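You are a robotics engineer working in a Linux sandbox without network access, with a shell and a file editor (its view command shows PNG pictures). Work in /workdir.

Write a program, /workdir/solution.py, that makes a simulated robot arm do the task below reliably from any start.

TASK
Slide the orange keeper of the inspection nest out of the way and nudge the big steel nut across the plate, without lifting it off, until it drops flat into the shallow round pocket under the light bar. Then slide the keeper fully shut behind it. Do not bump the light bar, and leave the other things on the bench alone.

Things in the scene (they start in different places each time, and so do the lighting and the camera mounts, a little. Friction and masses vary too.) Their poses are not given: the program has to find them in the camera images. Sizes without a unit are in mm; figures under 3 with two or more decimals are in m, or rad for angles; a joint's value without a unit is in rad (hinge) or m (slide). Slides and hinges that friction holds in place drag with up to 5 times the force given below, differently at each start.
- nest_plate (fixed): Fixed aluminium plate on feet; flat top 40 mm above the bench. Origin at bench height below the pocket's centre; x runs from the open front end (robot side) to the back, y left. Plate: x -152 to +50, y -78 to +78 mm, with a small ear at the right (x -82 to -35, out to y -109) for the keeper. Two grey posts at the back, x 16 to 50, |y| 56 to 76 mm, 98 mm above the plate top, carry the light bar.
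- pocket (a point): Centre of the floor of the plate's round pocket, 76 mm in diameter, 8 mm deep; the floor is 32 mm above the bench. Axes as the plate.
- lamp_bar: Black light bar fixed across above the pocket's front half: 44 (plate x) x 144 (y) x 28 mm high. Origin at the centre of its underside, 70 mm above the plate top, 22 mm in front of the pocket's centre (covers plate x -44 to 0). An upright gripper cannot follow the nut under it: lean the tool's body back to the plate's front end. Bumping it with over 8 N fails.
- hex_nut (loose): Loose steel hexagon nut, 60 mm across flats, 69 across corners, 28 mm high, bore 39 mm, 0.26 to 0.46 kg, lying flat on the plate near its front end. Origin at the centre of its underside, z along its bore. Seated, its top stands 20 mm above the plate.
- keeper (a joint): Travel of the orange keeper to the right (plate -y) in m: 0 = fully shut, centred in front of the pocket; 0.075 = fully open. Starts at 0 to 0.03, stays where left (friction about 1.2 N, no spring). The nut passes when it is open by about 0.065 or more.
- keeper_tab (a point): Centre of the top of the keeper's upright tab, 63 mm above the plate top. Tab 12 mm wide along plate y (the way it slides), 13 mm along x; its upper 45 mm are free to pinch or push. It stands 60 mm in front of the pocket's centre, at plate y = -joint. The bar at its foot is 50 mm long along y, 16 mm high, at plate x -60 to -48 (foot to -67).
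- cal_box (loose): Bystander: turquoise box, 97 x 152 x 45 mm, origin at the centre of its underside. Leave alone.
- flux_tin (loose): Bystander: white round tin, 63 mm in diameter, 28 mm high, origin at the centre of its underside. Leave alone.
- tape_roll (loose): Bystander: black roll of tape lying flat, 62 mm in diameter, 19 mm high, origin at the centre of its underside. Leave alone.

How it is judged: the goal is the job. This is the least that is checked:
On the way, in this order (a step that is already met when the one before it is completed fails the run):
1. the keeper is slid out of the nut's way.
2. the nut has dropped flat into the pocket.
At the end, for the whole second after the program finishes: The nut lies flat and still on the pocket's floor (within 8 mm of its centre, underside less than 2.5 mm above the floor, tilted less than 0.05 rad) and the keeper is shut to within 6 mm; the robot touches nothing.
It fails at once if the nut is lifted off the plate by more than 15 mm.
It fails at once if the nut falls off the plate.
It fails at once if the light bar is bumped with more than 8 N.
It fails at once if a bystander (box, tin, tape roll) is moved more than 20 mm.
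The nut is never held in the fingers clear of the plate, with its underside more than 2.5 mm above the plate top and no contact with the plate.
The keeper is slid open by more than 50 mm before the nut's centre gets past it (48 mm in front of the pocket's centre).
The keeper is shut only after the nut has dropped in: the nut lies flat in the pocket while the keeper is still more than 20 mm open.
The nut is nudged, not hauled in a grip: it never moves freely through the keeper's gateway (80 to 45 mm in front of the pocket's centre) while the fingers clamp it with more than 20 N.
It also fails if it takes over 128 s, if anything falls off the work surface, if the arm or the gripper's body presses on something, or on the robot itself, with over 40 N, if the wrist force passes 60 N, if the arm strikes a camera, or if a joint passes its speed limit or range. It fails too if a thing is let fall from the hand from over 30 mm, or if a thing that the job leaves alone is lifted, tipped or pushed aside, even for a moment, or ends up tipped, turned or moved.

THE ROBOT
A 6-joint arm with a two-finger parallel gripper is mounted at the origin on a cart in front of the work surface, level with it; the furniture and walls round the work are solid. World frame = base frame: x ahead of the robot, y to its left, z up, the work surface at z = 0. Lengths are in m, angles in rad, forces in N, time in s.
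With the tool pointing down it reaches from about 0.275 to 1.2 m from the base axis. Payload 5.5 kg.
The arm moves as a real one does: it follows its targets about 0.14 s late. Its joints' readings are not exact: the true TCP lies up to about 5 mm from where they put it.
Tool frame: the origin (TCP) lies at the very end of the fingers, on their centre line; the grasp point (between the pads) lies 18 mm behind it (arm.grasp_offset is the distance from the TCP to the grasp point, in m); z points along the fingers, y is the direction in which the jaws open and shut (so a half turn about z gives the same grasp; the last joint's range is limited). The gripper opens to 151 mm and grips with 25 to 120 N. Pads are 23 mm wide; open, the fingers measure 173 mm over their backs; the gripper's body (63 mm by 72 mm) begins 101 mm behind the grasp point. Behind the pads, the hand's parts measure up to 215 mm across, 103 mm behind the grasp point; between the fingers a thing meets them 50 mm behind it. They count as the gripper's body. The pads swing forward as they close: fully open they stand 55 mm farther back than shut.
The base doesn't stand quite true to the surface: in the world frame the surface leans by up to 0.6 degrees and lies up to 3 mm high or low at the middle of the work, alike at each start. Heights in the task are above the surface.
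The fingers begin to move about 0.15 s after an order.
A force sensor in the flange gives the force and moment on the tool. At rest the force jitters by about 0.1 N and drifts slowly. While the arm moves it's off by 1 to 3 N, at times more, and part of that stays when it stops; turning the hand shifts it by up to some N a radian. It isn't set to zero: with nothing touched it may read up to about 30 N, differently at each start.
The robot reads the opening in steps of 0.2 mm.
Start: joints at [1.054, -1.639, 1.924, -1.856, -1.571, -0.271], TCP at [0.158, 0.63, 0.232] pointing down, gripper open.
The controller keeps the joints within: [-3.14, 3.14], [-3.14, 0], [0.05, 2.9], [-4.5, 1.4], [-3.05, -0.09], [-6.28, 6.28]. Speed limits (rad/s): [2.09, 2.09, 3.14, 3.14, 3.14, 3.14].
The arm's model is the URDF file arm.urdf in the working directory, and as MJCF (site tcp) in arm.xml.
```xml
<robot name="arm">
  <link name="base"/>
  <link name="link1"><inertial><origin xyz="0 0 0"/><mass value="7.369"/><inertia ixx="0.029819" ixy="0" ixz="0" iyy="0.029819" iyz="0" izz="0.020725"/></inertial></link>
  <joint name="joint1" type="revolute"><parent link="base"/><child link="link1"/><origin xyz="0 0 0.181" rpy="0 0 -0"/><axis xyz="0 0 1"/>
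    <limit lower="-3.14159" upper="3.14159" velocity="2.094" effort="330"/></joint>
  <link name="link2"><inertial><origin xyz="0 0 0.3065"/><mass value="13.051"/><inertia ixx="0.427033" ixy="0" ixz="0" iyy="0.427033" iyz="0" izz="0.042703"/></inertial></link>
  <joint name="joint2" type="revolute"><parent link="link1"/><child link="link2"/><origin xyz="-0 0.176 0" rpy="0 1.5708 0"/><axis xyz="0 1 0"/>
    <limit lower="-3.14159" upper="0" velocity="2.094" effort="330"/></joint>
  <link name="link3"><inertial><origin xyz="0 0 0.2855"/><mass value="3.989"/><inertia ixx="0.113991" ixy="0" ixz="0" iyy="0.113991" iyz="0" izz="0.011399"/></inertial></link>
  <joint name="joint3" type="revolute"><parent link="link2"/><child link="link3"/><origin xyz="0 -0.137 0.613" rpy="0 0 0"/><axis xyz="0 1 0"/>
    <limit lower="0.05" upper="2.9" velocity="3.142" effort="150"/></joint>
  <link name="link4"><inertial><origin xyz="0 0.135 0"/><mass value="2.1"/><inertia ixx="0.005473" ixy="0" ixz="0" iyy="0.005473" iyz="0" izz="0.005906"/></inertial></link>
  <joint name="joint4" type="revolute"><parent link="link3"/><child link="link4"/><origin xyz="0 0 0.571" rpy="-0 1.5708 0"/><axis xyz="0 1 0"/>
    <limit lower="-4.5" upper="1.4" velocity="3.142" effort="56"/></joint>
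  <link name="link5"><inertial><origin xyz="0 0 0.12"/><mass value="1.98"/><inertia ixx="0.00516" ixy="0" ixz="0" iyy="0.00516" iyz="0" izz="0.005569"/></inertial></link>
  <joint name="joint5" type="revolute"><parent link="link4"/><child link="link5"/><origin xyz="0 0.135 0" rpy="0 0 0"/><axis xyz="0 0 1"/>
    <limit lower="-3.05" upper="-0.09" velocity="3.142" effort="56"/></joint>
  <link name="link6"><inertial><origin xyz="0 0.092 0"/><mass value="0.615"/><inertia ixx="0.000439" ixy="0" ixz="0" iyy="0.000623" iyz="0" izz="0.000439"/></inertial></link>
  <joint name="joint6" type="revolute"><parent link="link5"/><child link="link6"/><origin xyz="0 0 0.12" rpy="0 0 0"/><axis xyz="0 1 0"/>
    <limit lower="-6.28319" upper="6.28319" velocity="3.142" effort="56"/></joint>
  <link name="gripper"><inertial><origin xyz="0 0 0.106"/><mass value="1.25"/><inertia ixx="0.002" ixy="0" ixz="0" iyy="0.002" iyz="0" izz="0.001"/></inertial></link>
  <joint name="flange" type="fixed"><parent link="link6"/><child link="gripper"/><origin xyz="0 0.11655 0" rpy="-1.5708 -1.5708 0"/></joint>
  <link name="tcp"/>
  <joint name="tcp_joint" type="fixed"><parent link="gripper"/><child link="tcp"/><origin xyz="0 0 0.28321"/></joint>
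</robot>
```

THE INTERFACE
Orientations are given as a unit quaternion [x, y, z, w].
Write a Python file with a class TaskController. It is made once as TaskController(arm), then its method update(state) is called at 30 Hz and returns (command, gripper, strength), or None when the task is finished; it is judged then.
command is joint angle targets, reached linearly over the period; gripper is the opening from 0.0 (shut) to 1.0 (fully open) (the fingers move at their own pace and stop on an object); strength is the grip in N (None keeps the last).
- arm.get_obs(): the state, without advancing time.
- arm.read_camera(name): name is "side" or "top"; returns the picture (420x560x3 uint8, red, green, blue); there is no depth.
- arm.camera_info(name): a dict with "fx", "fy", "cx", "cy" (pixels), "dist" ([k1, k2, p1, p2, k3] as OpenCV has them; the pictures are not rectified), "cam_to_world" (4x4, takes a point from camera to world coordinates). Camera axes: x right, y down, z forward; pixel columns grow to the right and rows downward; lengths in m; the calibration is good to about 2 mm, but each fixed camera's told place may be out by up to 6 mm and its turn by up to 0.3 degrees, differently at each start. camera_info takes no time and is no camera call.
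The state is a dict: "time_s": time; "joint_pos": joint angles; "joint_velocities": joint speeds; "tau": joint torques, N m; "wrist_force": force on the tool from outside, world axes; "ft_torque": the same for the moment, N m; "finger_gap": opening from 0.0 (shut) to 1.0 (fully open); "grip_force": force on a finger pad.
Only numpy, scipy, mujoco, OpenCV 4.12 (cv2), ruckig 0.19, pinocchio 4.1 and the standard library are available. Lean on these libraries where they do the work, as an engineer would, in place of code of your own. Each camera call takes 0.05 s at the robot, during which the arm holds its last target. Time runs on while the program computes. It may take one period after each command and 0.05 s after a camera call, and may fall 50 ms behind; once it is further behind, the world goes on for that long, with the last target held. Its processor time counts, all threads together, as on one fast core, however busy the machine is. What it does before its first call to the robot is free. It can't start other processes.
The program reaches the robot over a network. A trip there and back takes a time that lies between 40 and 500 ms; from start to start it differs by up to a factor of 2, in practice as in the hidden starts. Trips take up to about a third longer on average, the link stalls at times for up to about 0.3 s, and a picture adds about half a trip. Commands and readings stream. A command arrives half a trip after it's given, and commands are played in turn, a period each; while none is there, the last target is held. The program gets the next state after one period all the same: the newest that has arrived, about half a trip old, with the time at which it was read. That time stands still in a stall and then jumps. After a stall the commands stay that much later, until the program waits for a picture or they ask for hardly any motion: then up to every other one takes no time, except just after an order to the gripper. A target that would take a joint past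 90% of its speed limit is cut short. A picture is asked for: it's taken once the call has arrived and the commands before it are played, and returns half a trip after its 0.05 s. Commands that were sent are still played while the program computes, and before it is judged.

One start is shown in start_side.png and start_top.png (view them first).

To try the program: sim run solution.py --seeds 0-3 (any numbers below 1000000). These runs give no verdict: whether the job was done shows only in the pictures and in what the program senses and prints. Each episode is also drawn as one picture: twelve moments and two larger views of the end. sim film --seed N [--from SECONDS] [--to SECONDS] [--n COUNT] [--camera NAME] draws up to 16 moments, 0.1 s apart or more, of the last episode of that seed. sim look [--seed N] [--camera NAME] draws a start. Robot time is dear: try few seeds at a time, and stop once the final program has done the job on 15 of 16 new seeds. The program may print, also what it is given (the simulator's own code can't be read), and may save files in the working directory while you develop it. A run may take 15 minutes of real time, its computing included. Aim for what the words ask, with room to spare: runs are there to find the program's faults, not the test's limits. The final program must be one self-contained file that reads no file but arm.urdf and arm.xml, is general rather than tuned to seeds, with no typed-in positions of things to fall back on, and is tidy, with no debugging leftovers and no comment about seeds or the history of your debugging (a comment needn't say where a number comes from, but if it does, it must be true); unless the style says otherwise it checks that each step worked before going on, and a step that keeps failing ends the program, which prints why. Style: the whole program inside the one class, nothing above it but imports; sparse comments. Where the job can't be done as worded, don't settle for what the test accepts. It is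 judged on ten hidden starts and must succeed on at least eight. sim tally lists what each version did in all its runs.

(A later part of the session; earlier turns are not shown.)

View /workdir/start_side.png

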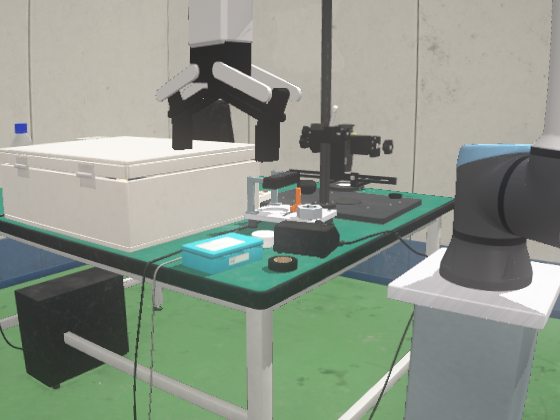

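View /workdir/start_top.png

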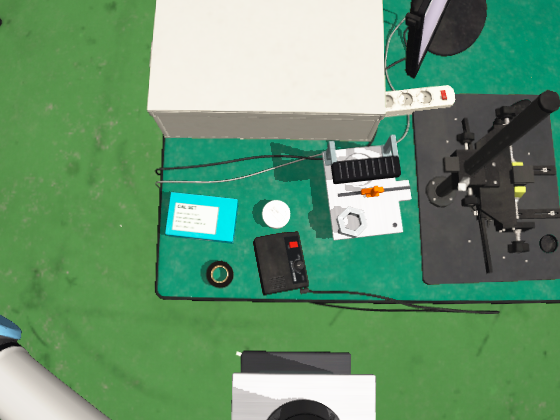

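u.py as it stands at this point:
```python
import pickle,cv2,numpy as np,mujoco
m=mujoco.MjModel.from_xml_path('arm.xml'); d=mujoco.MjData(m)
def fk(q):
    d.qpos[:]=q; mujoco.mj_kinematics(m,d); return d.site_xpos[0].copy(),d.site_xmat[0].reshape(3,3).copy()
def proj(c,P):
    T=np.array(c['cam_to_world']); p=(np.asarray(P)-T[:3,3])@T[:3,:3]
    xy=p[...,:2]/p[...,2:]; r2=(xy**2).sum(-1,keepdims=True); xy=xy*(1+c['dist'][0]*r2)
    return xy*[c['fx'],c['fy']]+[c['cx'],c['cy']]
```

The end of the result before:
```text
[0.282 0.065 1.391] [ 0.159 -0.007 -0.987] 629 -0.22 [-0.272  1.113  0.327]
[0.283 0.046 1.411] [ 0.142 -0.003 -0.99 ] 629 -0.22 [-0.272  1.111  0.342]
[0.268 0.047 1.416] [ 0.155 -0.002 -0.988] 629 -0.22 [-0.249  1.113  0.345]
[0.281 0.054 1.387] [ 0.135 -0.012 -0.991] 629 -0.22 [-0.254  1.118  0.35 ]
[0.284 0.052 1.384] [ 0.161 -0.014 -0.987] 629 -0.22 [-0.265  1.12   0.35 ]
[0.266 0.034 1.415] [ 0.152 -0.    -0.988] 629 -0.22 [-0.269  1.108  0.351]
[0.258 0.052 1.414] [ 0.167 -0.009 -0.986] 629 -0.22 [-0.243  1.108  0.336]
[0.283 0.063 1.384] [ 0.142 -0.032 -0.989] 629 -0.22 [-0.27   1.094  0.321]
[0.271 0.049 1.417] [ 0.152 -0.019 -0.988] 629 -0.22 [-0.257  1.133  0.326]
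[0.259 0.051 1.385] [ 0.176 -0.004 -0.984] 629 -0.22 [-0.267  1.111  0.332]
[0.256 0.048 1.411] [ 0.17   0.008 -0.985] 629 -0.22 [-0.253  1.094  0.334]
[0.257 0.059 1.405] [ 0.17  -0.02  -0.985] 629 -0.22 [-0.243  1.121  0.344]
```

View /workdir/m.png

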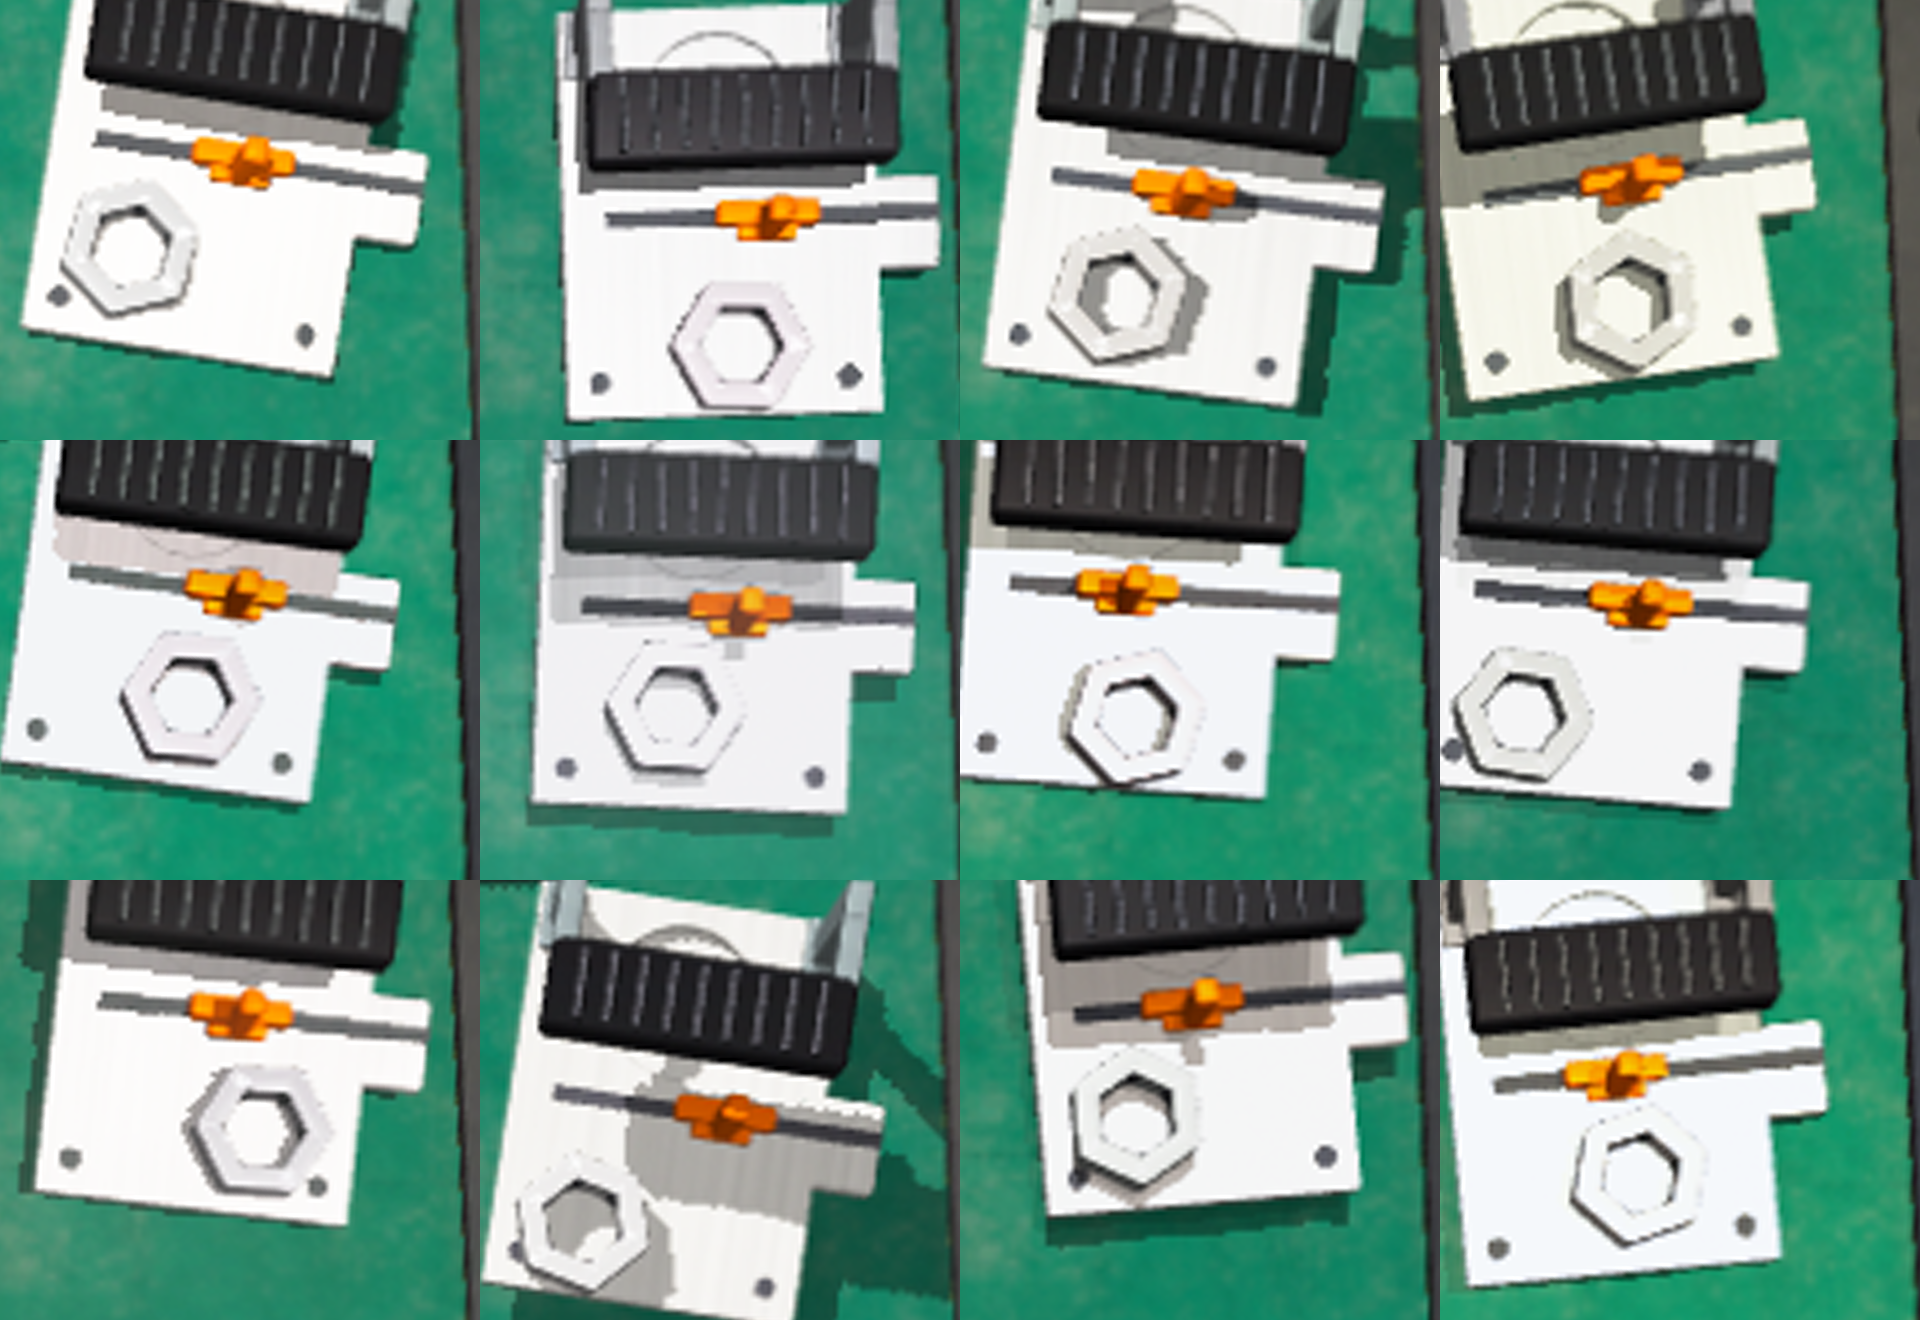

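```bash
cd /workdir; cat > vis.py <<'E'
import cv2, numpy as np
from scipy.optimize import minimize
from scipy.ndimage import map_coordinates
class V:
    TOP=0.040
    def __init__(self,cam): self.cam=cam
    @staticmethod
    def rot(yaw):
        c, s = np.cos(yaw), np.sin(yaw)
        return np.array([[c, -s, 0], [s, c, 0], [0, 0, 1]])

    def from_plate(self, plate, points):
        return np.asarray(points) @ self.rot(plate[2]).T + [plate[0], plate[1], self.TOP]

    def pixels(self, points):
        pose = np.asarray(self.cam["cam_to_world"])
        local = (points - pose[:3, 3]) @ pose[:3, :3]
        xy = local[..., :2] / local[..., 2:]
        r2 = (xy ** 2).sum(-1, keepdims=True)
        k1, k2, _, _, k3 = self.cam["dist"]
        xy = xy * (1 + r2 * (k1 + r2 * (k2 + r2 * k3)))
        return xy * [self.cam["fx"], self.cam["fy"]] + [self.cam["cx"], self.cam["cy"]]

    def sample(self, channel, points):
        uv = self.pixels(points)
        return map_coordinates(channel, [uv[..., 1], uv[..., 0]], order=1, mode="nearest")

    @staticmethod
    def orange(image):
        hsv = cv2.cvtColor(image, cv2.COLOR_RGB2HSV)
        return cv2.inRange(hsv, (7, 150, 110), (25, 255, 255))

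    @staticmethod
    def polish(score, start, step):
        start = np.asarray(start, float)
        simplex = np.vstack([start, start + np.diag(step)])
        fit = minimize(lambda p: -score(p), start, method="Nelder-Mead",
                       options=dict(initial_simplex=simplex, xatol=5e-5, fatol=1e-2))
        return fit.x, -fit.fun

    def find_plate(self, image):
        count, _, stats, centres = cv2.connectedComponentsWithStats(self.orange(image))
        if count < 2:
            return None
        blob = centres[1 + np.argmax(stats[1:, cv2.CC_STAT_AREA])]
        matrix = np.array([[self.cam["fx"], 0, self.cam["cx"]], [0, self.cam["fy"], self.cam["cy"]], [0, 0, 1]])
        xy = cv2.undistortPoints(blob.reshape(1, 1, 2), matrix, np.asarray(self.cam["dist"])).ravel()
        pose = np.asarray(self.cam["cam_to_world"])
        ray = pose[:3, :3] @ [*xy, 1]
        keeper = pose[:3, 3] + ray * (self.TOP + 0.02 - pose[2, 3]) / ray[2]

        sides = [((-.148, .078), (.010, .078), (0, 1)), ((-.152, -.074), (-.152, .074), (-1, 0)),
                 ((-.148, -.078), (-.086, -.078), (0, -1)), ((-.082, -.105), (-.082, -.082), (-1, 0)),
                 ((-.078, -.109), (-.039, -.109), (0, -1)), ((-.035, -.105), (-.035, -.090), (1, 0)),
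                 ((.050, -.040), (.050, .040), (1, 0))]
        rim, out = [], []
        for a, b, normal in sides:
            n = int(np.hypot(*np.subtract(a, b)) / 0.003)
            rim.append(np.linspace((*a, 0), (*b, 0), n))
            out.append(np.tile((*normal, 0), (n, 1)))
        rim, out = np.vstack(rim), np.vstack(out)
        red = image[..., 0].astype(np.float32)

        def contrast(plate, reach):
            inside, outside = self.sample(red, self.from_plate(plate, [rim - reach * out, rim + reach * out]))
            return np.mean(inside - outside)

        guesses = [(*(keeper + self.rot(yaw) @ [0.056, travel, 0])[:2], yaw)
                   for yaw in np.arange(-0.6, 0.61, 0.04) for travel in np.arange(-0.005, 0.081, 0.005)]
        plate = max(guesses, key=lambda p: contrast(p, 0.006))
        for reach in (0.004, 0.0015):
            plate, score = self.polish(lambda p: contrast(p, reach), plate, [reach / 2, reach / 2, reach * 5])
        return plate, score

    def find_keeper(self, image, plate):
        tint = np.clip(image[..., 0].astype(np.float32) - image[..., 2], 0, 100)
        ys = np.arange(-0.125, 0.05, 0.0005)
        line = np.array([[(x, y, 0.012) for y in ys] for x in (-0.056, -0.054, -0.052)])
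        profile = self.sample(tint, self.from_plate(plate, line)).mean(0)
        hit = ys[profile > 55]
        return -(hit[0]+hit[-1])/2, hit[-1]-hit[0]

    def find_nut(self, image, plate, xs, ys):
        grey = image.astype(np.float32).mean(2)
        eye = self.rot(plate[2]).T @ (np.asarray(self.cam["cam_to_world"])[:3, 3] - self.from_plate(plate, [0, 0, 0]))
        along = np.linspace(-0.45, 0.45, 7)[:, None]

        def contrast(centres, turn, reach):
            centres = np.atleast_2d(centres)
            view = eye[:2] - centres.mean(0)
            total, weights = 0, 0
            pts, w = [], []
            for k in range(6):
                n, t, _ = self.rot(turn + k * np.pi / 3).T
                facing = n[:2] @ view / np.linalg.norm(view)
                for radius, sign in ((0.030, 1), (0.0195, -1)):
                    edge = radius * (n + along * t) + [0, 0, 0.028]
                    pts.append([edge - sign * reach * n, edge + sign * reach * n])
                    w.append(np.clip(2 * sign * facing, 0, 1))
            pts = np.array(pts) + np.pad(centres, ((0, 0), (0, 1)))[:, None, None, None]
            values = self.sample(grey, self.from_plate(plate, pts))
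            step = np.tanh((values[:, :, 0] - values[:, :, 1]) / 100).mean(2)
            return 100 * step @ w / np.sum(w)

        grid = np.array([(x, y) for x in xs for y in ys])
        turns = np.arange(0, np.pi / 3, np.pi / 24)
        scores = np.array([contrast(grid, turn, 0.002) for turn in turns])
        i, j = np.unravel_index(np.argmax(scores), scores.shape)
        far=np.linalg.norm(grid-grid[j],axis=1)>0.008
        self.second=scores[:,far].max()/scores.max()
        return self.polish(lambda p: contrast(p[:2], p[2], 0.0013)[0], [*grid[j], turns[i]], [0.001, 0.001, 0.05])
E
cat > t2.py <<'E'
from u import *
from vis import V
import glob,time,sys
data=[(lambda a:(a[0]['top'],a[1]['top']))(pickle.load(open(f,'rb'))) for f in sorted(glob.glob('d/snap*'))]
data+=[(data[3][0],cv2.imread(f'd/look_top_{i}.png')[...,::-1].copy()) for i in range(12,80)]
out=[];A=[]
for c,im in data:
    v=V(c); t=time.time()
    pl,sc=v.find_plate(im); k=v.find_keeper(im,pl); t1=time.time()
    nut,ns=v.find_nut(im,pl,np.arange(-.135,-.085,.002),np.arange(-.056,.056,.002))
    A.append([*pl*[1e3,1e3,57.3],sc,k[0]*1e3,k[1]*1e3,*nut*[1e3,1e3,57.3],ns,v.second,t1-t,time.time()-t1])
    X,Y=np.meshgrid(np.arange(-.03,-.16,-.0005),np.arange(.085,-.115,-.0005),indexing='ij')
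    uv=v.pixels(v.from_plate(pl,np.dstack([X,Y,X*0+.028]))).astype('f')
    o=cv2.remap(im[...,::-1].copy(),uv[...,0],uv[...,1],cv2.INTER_CUBIC)
    for r in (.03464,.0225):
        a=nut[2]+np.pi/6+np.arange(6)*np.pi/3
        P=np.c_[(.085-nut[1]-r*np.sin(a)),(-.03-nut[0]-r*np.cos(a))]/.0005
        cv2.polylines(o,[(P*16).astype(np.int32)],True,(0,0,255),1,cv2.LINE_AA,4)
    out.append(o)
np.set_printoptions(precision=2,suppress=True,linewidth=200)
A=np.array(A);print(A[:12]);print(A.min(0));print(A.max(0))
cv2.imwrite('m.png',np.vstack([np.hstack(out[i:i+4]) for i in range(0,20,4)]))
cv2.imwrite('m2.png',cv2.resize(np.vstack([np.hstack(out[i:i+6]) for i in range(20,80,6)]),None,fx=.7,fy=.7,interpolation=cv2.INTER_AREA))
E
python t2.py
```

View /workdir/m.png

View /workdir/m2.png

```text
[[ 594.85 -131.34   -8.87  130.71   16.5    52.   -108.44   32.9    21.64   57.05    0.53    0.19    0.9 ]
 [ 564.78 -137.87    1.83  135.36   22.75   52.5  -120.54   -5.29   56.85   66.53    0.41    0.2     0.89]
 [ 578.41 -128.6    -7.39  125.96    8.25   51.5  -112.55   18.29   20.45   59.28    0.5     0.21    0.94]
 [ 581.32  -89.63    8.3   140.33   16.75   51.5  -116.75   -6.07   31.1    61.41    0.5     0.19    0.88]
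 [ 600.26 -117.93   -7.92  143.7    25.75   51.5  -112.14   -9.36   -0.04   75.2     0.49    0.24    1.08]
 [ 588.7  -129.57   -1.96  123.04   20.75   50.5  -106.33   11.27   -1.93   74.99    0.62    0.29    1.06]
 [ 598.66 -104.67   -4.05  134.33    1.75   51.5  -121.17   -8.99   15.37   72.25    0.43    0.2     0.93]
 [ 594.15  -99.16   -4.76  140.86   24.     52.   -117.48   30.06   57.02   74.49    0.49    0.28    0.87]
 [ 607.45 -131.86   -6.48  126.89   13.     53.   -113.78  -28.82    2.06   63.34    0.51    0.26    1.06]
 [ 558.6  -120.4    -8.54  125.96   28.75   51.5  -119.38   34.28   46.45   64.56    0.49    0.28    0.98]
 [ 610.39 -128.54    5.18  138.11    1.25   51.5  -110.4    33.48   30.3    70.46    0.37    0.29    1.02]
 [ 575.66  -97.73    5.34  137.76    3.5    53.   -108.02   -8.79   14.67   64.84    0.48    0.27    0.99]]
[ 519.33 -159.85  -10.7    68.92   -0.75   49.   -123.5   -39.52   -2.1    25.02    0.35    0.14    0.63]
[ 610.39  -82.2     8.31  159.75   29.5    53.   -105.09   39.94   57.02   79.5     0.89    0.3     1.08]
```

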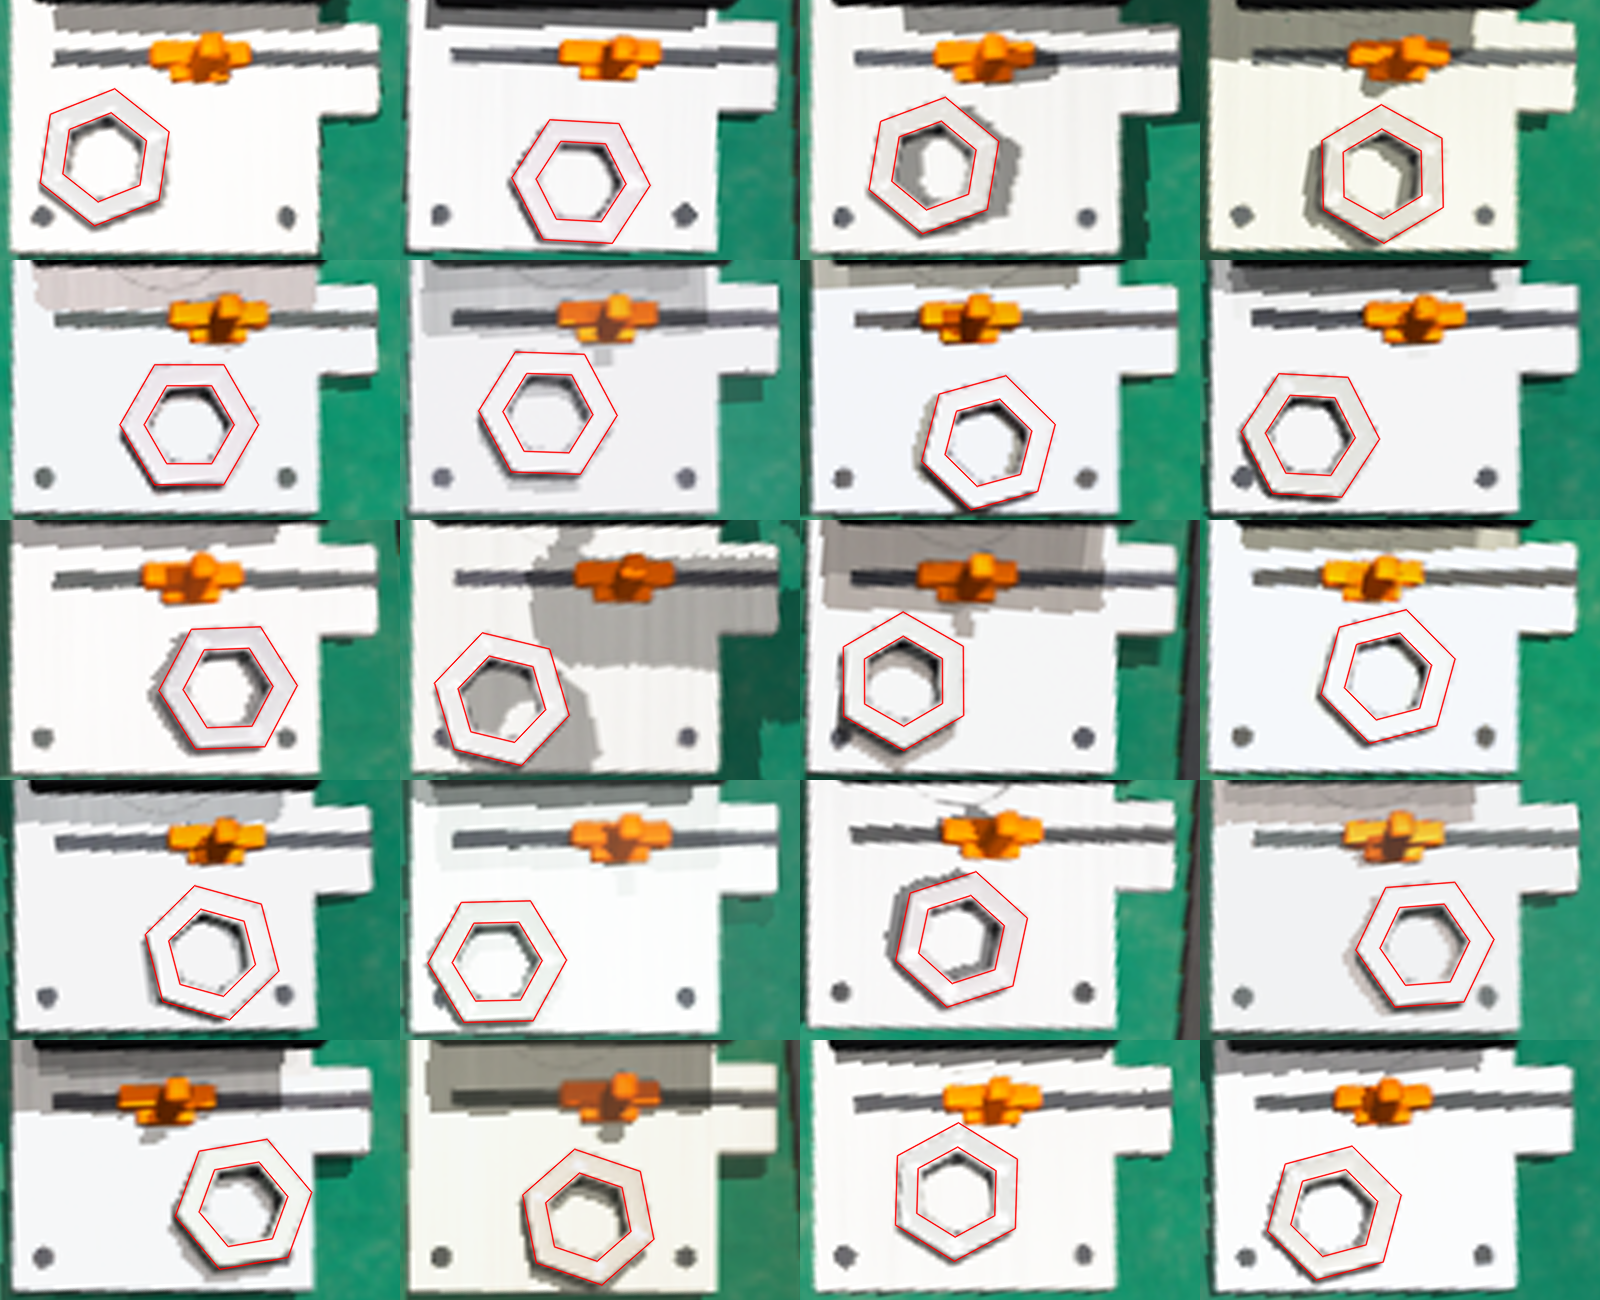

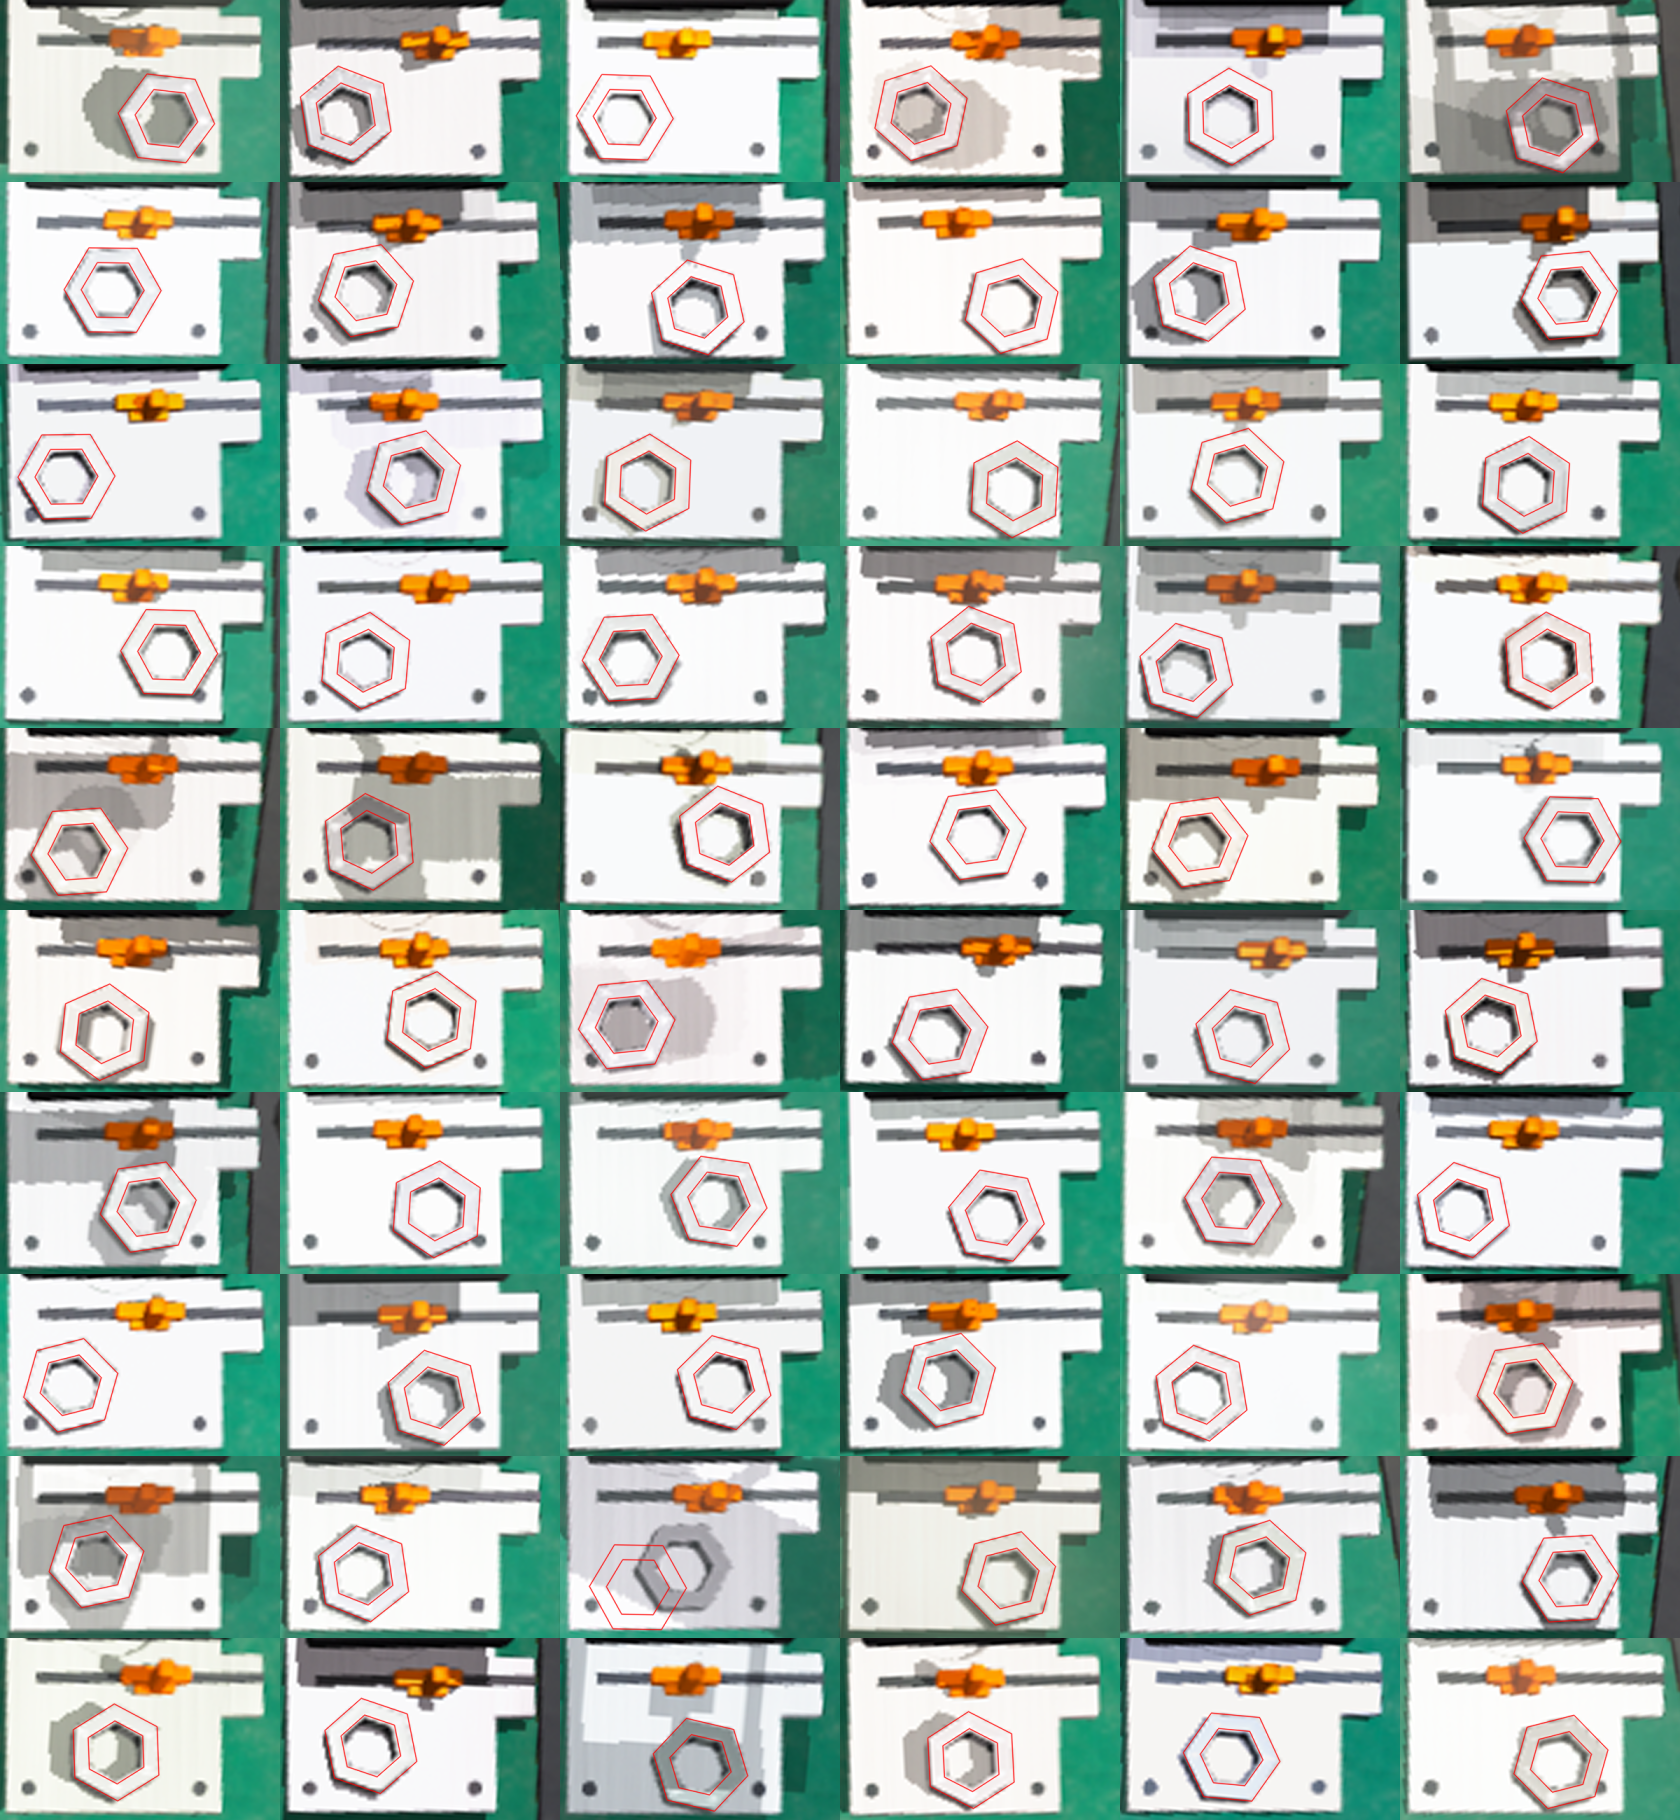

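```bash
cd /workdir; cat > t3.py <<'E'
from u import *
from scipy.spatial.transform import Rotation as Ro
def ik(p,R,q):
    q=np.array(q,float); J=np.zeros((6,6))
    for i in range(200):
        d.qpos[:]=q; mujoco.mj_kinematics(m,d); mujoco.mj_comPos(m,d); mujoco.mj_jacSite(m,d,J[:3],J[3:],0)
        e=np.r_[p-d.site_xpos[0],Ro.from_matrix(R@d.site_xmat[0].reshape(3,3).T).as_rotvec()]
        if np.abs(e).max()<1e-6: return q
        dq=np.linalg.solve(J.T@J+1e-6*np.eye(6),J.T@e); q+=dq*min(1,.2/np.abs(dq).max())
    return q*np.nan
def ori(yaw,lean,s=1):
    return Ro.from_euler('ZY',[yaw,-lean]).as_matrix()@np.diag([s,-s,-1])
np.set_printoptions(precision=2,suppress=True,linewidth=200)
if __name__=='__main__':
  for s in (1,-1): print(ik(np.array([.5,-.1,.1]),ori(0,0,s),[-.5,-1.6,2.3,-2.2,-1.57,-.3]))
  for px,py,yaw in [(.555,-.085,-9),(.555,-.085,0),(.555,-.12,-9),(.555,-.085,9),(.585,-.115,0),(.585,-.1,-9),(.61,-.135,9)]:
    y=np.radians(yaw); r=[]
    for x in (-.175,-.15,-.125,-.1,-.08,-.06,-.04):
        p=np.array([px+x*np.cos(y),py+x*np.sin(y),.05]); q=[-.5,-1.6,2.3,-2.2,-1.57,1.1]; best=-1
        for a in range(0,60):
            q=ik(p,ori(y,np.radians(a)),q)
            if not(q[2]<2.85 and q[1]>-3 and q[4]<-.2 and q[4]>-2.9): break
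            best=a;qb=q
        r.append(best)
    print(px,py,yaw,r,qb)
E
python t3.py
```

```text
[-0.55 -1.8   2.31 -2.08 -1.57 -0.55]
[-0.55 -1.8   2.31 -2.08 -1.57  2.6 ]
0.555 -0.085 -9 [29, 30, 30, 31, 32, 34, 36] [-0.8  -2.01  2.84 -2.93 -1.21 -0.54]
0.555 -0.085 0 [32, 36, 34, 34, 34, 36, 37] [-0.95 -2.06  2.84 -2.76 -1.06 -0.84]
0.555 -0.12 -9 [31, 35, 31, 32, 33, 35, 37] [-0.92 -2.    2.84 -2.92 -1.14 -0.65]
0.555 -0.085 9 [52, 59, 56, 41, 40, 40, 41] [-1.12 -2.08  2.84 -2.57 -0.89 -1.19]
0.585 -0.115 0 [40, 36, 36, 37, 38, 40, 42] [-1.01 -1.89  2.85 -2.98 -0.97 -0.87]
0.585 -0.1 -9 [30, 30, 32, 33, 35, 37, 40] [-0.81 -1.85  2.85 -3.16 -1.17 -0.53]
0.61 -0.135 9 [54, 49, 47, 47, 48, 49, 51] [-1.19 -1.7   2.84 -2.98 -0.71 -1.22]
```

```bash
cd /workdir; (cat vis.py; cat <<'E'
import mujoco, pickle
from scipy.spatial.transform import Rotation as Ro
class TaskController(V):
    def __init__(s, arm):
        s.arm=arm; s.g=s.run(); s.log=[]; s.shots=[]
        s.m=mujoco.MjModel.from_xml_path('arm.xml'); s.d=mujoco.MjData(s.m); s.gap=1
    def update(s, st):
        s.st=st; r=next(s.g,0)
        if r==0:
            pickle.dump((s.info,s.shots,s.log,s.plate),open('d/p3.pkl','wb')); return None
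        s.log.append((st,s.q.copy())); return s.q,s.gap,25
    def shot(s,n):
        im=s.arm.read_camera(n); s.shots.append((n,im,s.q.copy(),s.gap)); return im
    def ik(s,p,lean):
        m,d=s.m,s.d; q=s.q.copy(); J=np.zeros((6,6))
        R=Ro.from_euler('ZY',[s.plate[2],-lean]).as_matrix()@np.diag([1,-1,-1]); p=s.from_plate(s.plate,p)
        for i in range(200):
            d.qpos[:]=q; mujoco.mj_kinematics(m,d); mujoco.mj_comPos(m,d); mujoco.mj_jacSite(m,d,J[:3],J[3:],0)
            e=np.r_[p-d.site_xpos[0],Ro.from_matrix(R@d.site_xmat[0].reshape(3,3).T).as_rotvec()]
            if np.abs(e).max()<1e-6: return q
            dq=np.linalg.solve(J.T@J+1e-6*np.eye(6),J.T@e); q+=dq*min(1,.2/np.abs(dq).max())
    def mv(s,p,T):
        a=s.p.copy(); n=int(T*30)
        for i in range(n):
            s.p=a+(np.array(p)-a)*(1-np.cos(np.pi*(i+1)/n))/2; s.q=s.ik(s.p,.52); yield
    def hold(s,T):
        for i in range(int(T*30)): yield
    def run(s):
        s.q=np.array(s.st['joint_pos']); s.info={n:s.arm.camera_info(n) for n in('top','side')}; s.cam=s.info['top']
        s.plate,_=s.find_plate(s.shot('top')); s.gap=26/151
        s.p=np.array([-.13,0,.16]); a=s.q.copy(); b=s.ik(s.p,.52); print(b)
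        for i in range(90): s.q=a+(b-a)*(1-np.cos(np.pi*(i+1)/90))/2; yield
        yield from s.mv([-.115,-.045,.055],1.2); yield from s.hold(.4); s.shot('top'); s.shot('side')
        yield from s.mv([-.115,-.045,.02],1); yield from s.hold(1)
        f0=s.st['wrist_force'].copy()
        while s.p[2]>-.008 and s.st['wrist_force'][2]-f0[2]<4:
            s.p[2]-=.0015/30; s.q=s.ik(s.p,.52); yield
        print(s.p)
        yield from s.hold(1)
        yield from s.mv(s.p+[0,0,.005],.5); yield from s.hold(.4); s.shot('top'); s.shot('side')
        yield from s.mv(s.p+[0,0,.05],.8); yield from s.mv(s.p+[-.04,.045,0],.8); yield from s.hold(.4); s.shot('top'); yield
E
) > probe3.py; sim run probe3.py --seeds 0; cat > t4.py <<'E'
from u import *
info,sh,log,pl=pickle.load(open('d/p3.pkl','rb'))
np.set_printoptions(precision=2,suppress=True,linewidth=200)
for i,(st,q) in enumerate(log):
    if i%10==0 or 0: print(i,round(st['time_s'],2),fk(q)[0]*1e3,fk(st['joint_pos'])[0]*1e3,st['wrist_force'],round(st['finger_gap']*151,1))
ims=[cv2.resize((im[130:290,280:440] if n=='top' else im[110:270,210:370])[...,::-1],None,fx=4,fy=4,interpolation=cv2.INTER_CUBIC) for n,im,q,g in sh]
cv2.imwrite('m.png',np.vstack([np.hstack(ims[:3]),np.hstack(ims[3:6])]))
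E
python t4.py
```

View /workdir/m.png

```text
seed 0: ran (24.24 s)
  peaks (forces smoothed over 0.04 s; joint_speed as a share of its limit): {'wrist_N': 32.71, 'joint_speed': 0.5}
  printed:
    [-0.95535463 -2.40311056  2.56346352 -2.11051166 -1.20612274 -0.72981163]
    [-0.115   -0.045    0.00735]
seed 0 drawn, picture: /workdir/pics/film_14_0.png
1 run
0 0.0 [158.48 630.31 232.03] [158.18 630.47 232.  ] [ 2.64  4.81 -8.05] 150.9
10 0.72 [193.43 611.23 234.84] [158.18 630.48 232.02] [ 2.68  4.77 -8.11] 150.9
20 1.07 [273.93 555.22 240.56] [162.34 628.33 232.34] [ 1.39  6.03 -8.17] 143.0
30 1.43 [369.8  457.35 245.31] [215.71 597.45 236.45] [ 2.47  5.07 -8.51] 80.7
40 1.7 [447.96 326.53 245.17] [285.09 545.95 241.29] [ 3.56  5.54 -7.88] 37.8
50 2.11 [490.01 185.84 238.39] [399.52 416.08 246.04] [ 5.96  4.64 -6.8 ] 26.0
60 2.38 [498.07  59.53 226.4 ] [457.31 304.19 244.65] [ 6.52  2.3  -7.17] 26.0
70 2.77 [486.51 -36.46 213.14] [495.91 141.6  234.95] [ 8.37  1.21 -7.11] 26.0
80 3.05 [471.86 -94.35 203.2 ] [497.17  42.78 224.41] [ 7.78 -1.58 -4.82] 26.0
90 3.44 [ 466.42 -111.39  199.8 ] [483.8  -49.29 211.11] [ 7.48 -1.05 -4.21] 26.0
100 3.75 [ 468.08 -121.27  177.61] [471.23 -96.26 202.79] [ 7.19 -1.98 -5.46] 26.0
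110 4.11 [ 471.37 -140.74  133.91] [ 466.69 -112.13  198.01] [ 7.51 -1.64 -3.88] 26.0
120 4.42 [ 473.92 -155.88   99.92] [ 468.59 -123.53  172.94] [ 7.05 -1.73 -4.16] 26.0
130 4.75 [ 474.29 -158.07   95.  ] [ 471.75 -142.42  130.51] [ 7.18 -2.86 -4.33] 26.0
140 6.31 [ 474.29 -158.07   94.14] [ 474.29 -158.07   95.  ] [ 7.21 -2.03 -4.62] 26.0
150 6.67 [ 474.29 -158.07   81.14] [ 474.28 -158.07   94.99] [ 7.24 -2.17 -4.52] 26.0
160 7.0 [ 474.29 -158.07   64.49] [ 474.34 -158.14   91.92] [ 7.15 -1.81 -4.23] 26.0
170 7.34 [ 474.29 -158.07   60.  ] [ 474.31 -158.12   76.42] [ 7.74 -2.52 -4.45] 26.0
180 7.68 [ 474.29 -158.07   60.  ] [ 474.25 -158.02   61.99] [ 7.12 -2.04 -4.59] 26.0
190 8.02 [ 474.29 -158.07   60.  ] [ 474.28 -158.05   60.  ] [ 7.63 -2.11 -4.26] 26.0
200 8.34 [ 474.29 -158.07   59.85] [ 474.29 -158.08   60.  ] [ 7.53 -1.83 -4.22] 26.0
210 8.62 [ 474.29 -158.07   59.35] [ 474.29 -158.07   60.  ] [ 7.69 -2.06 -4.42] 26.0
220 9.0 [ 474.29 -158.07   58.85] [ 474.29 -158.07   59.74] [ 7.42 -2.1  -4.33] 26.0
230 9.35 [ 474.29 -158.07   58.35] [ 474.29 -158.07   59.17] [ 7.59 -2.19 -4.31] 26.0
240 9.61 [ 474.29 -158.07   57.85] [ 474.28 -158.07   58.78] [ 7.54 -2.32 -4.33] 26.0
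250 10.02 [ 474.29 -158.07   57.35] [ 474.29 -158.08   58.14] [ 7.02 -2.51 -4.14] 26.0
260 10.31 [ 474.29 -158.07   56.85] [ 474.29 -158.08   57.73] [ 7.42 -2.59 -4.38] 26.0
270 10.66 [ 474.29 -158.07   56.35] [ 474.29 -158.07   57.26] [ 7.71 -2.47 -4.15] 26.0
280 11.02 [ 474.29 -158.07   55.85] [ 474.29 -158.08   56.73] [ 7.46 -2.2  -4.33] 26.0
290 11.33 [ 474.29 -158.07   55.35] [ 474.29 -158.07   56.26] [ 7.03 -2.24 -4.5 ] 26.0
300 11.68 [ 474.29 -158.07   54.85] [ 474.29 -158.08   55.73] [ 7.3  -2.02 -4.25] 26.0
310 11.99 [ 474.29 -158.07   54.35] [ 474.29 -158.08   55.27] [ 7.59 -2.03 -4.44] 26.0
320 12.34 [ 474.29 -158.07   53.85] [ 474.29 -158.08   54.78] [ 7.45 -2.05 -4.55] 26.0
330 12.68 [ 474.29 -158.07   53.35] [ 474.28 -158.07   54.29] [ 7.45 -1.98 -4.53] 26.0
340 12.99 [ 474.29 -158.07   52.85] [ 474.28 -158.06   53.81] [ 7.64 -2.18 -4.16] 26.0
350 13.35 [ 474.29 -158.07   52.35] [ 474.29 -158.07   53.29] [ 7.44 -2.23 -4.22] 26.0
360 13.65 [ 474.29 -158.07   51.85] [ 474.29 -158.08   52.83] [ 7.21 -2.04 -4.45] 26.0
370 14.02 [ 474.29 -158.07   51.35] [ 474.29 -158.07   52.28] [ 7.25 -2.03 -4.21] 26.0
380 14.35 [ 474.29 -158.07   50.85] [ 474.28 -158.08   51.78] [ 7.21 -2.1  -4.22] 26.0
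390 14.68 [ 474.29 -158.07   50.35] [ 474.29 -158.07   51.28] [ 7.14 -2.03 -4.52] 26.0
400 15.0 [ 474.29 -158.07   49.85] [ 474.29 -158.07   50.81] [ 7.2  -2.2  -4.52] 26.0
410 15.27 [ 474.29 -158.07   49.35] [ 474.29 -158.08   50.41] [ 7.27 -2.32 -4.25] 26.0
420 15.66 [ 474.29 -158.07   48.85] [ 474.28 -158.06   49.81] [ 7.54 -2.32 -4.73] 26.0
430 16.02 [ 474.29 -158.07   48.35] [ 474.29 -158.07   49.27] [ 7.49 -2.24 -4.36] 26.0
440 16.35 [ 474.29 -158.07   47.85] [ 474.3  -158.1    48.81] [ 7.05 -1.91 -3.72] 26.0
450 16.68 [ 474.29 -158.07   47.35] [ 474.4  -158.18   48.47] [ 5.04 -0.51 -0.52] 26.0
460 16.96 [ 474.29 -158.07   47.35] [ 474.5  -158.31   48.26] [-0.69  2.52  7.23] 26.0
470 17.31 [ 474.29 -158.07   47.35] [ 474.6  -158.48   48.06] [-10.8    7.96  19.27] 26.0
480 17.68 [ 474.29 -158.07   47.35] [ 474.61 -158.49   48.05] [-11.44   8.24  20.04] 26.0
490 17.99 [ 474.29 -158.07   51.1 ] [ 474.61 -158.48   48.05] [-11.41   8.43  20.23] 26.0
500 18.34 [ 474.29 -158.07   52.35] [ 474.51 -158.32   48.27] [-0.88  2.7   6.63] 26.0
510 19.94 [ 474.29 -158.07   54.25] [ 474.29 -158.08   52.36] [ 7.34 -2.   -5.06] 26.0
520 20.25 [ 474.29 -158.07   80.61] [ 474.29 -158.08   52.35] [ 7.37 -2.06 -5.03] 26.0
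530 20.61 [ 474.29 -158.07  102.14] [ 474.21 -157.97   59.99] [ 7.79 -1.98 -5.83] 26.0
540 20.94 [ 464.23 -142.45  102.35] [ 474.37 -158.2    88.99] [ 7.15 -2.58 -4.85] 26.0
550 21.18 [ 445.07 -112.68  102.35] [ 474.32 -158.1   101.42] [ 7.43 -2.16 -4.4 ] 26.0
560 21.59 [ 441.7  -107.45  102.35] [ 459.22 -134.7   102.47] [ 7.59 -2.33 -5.04] 26.0
```

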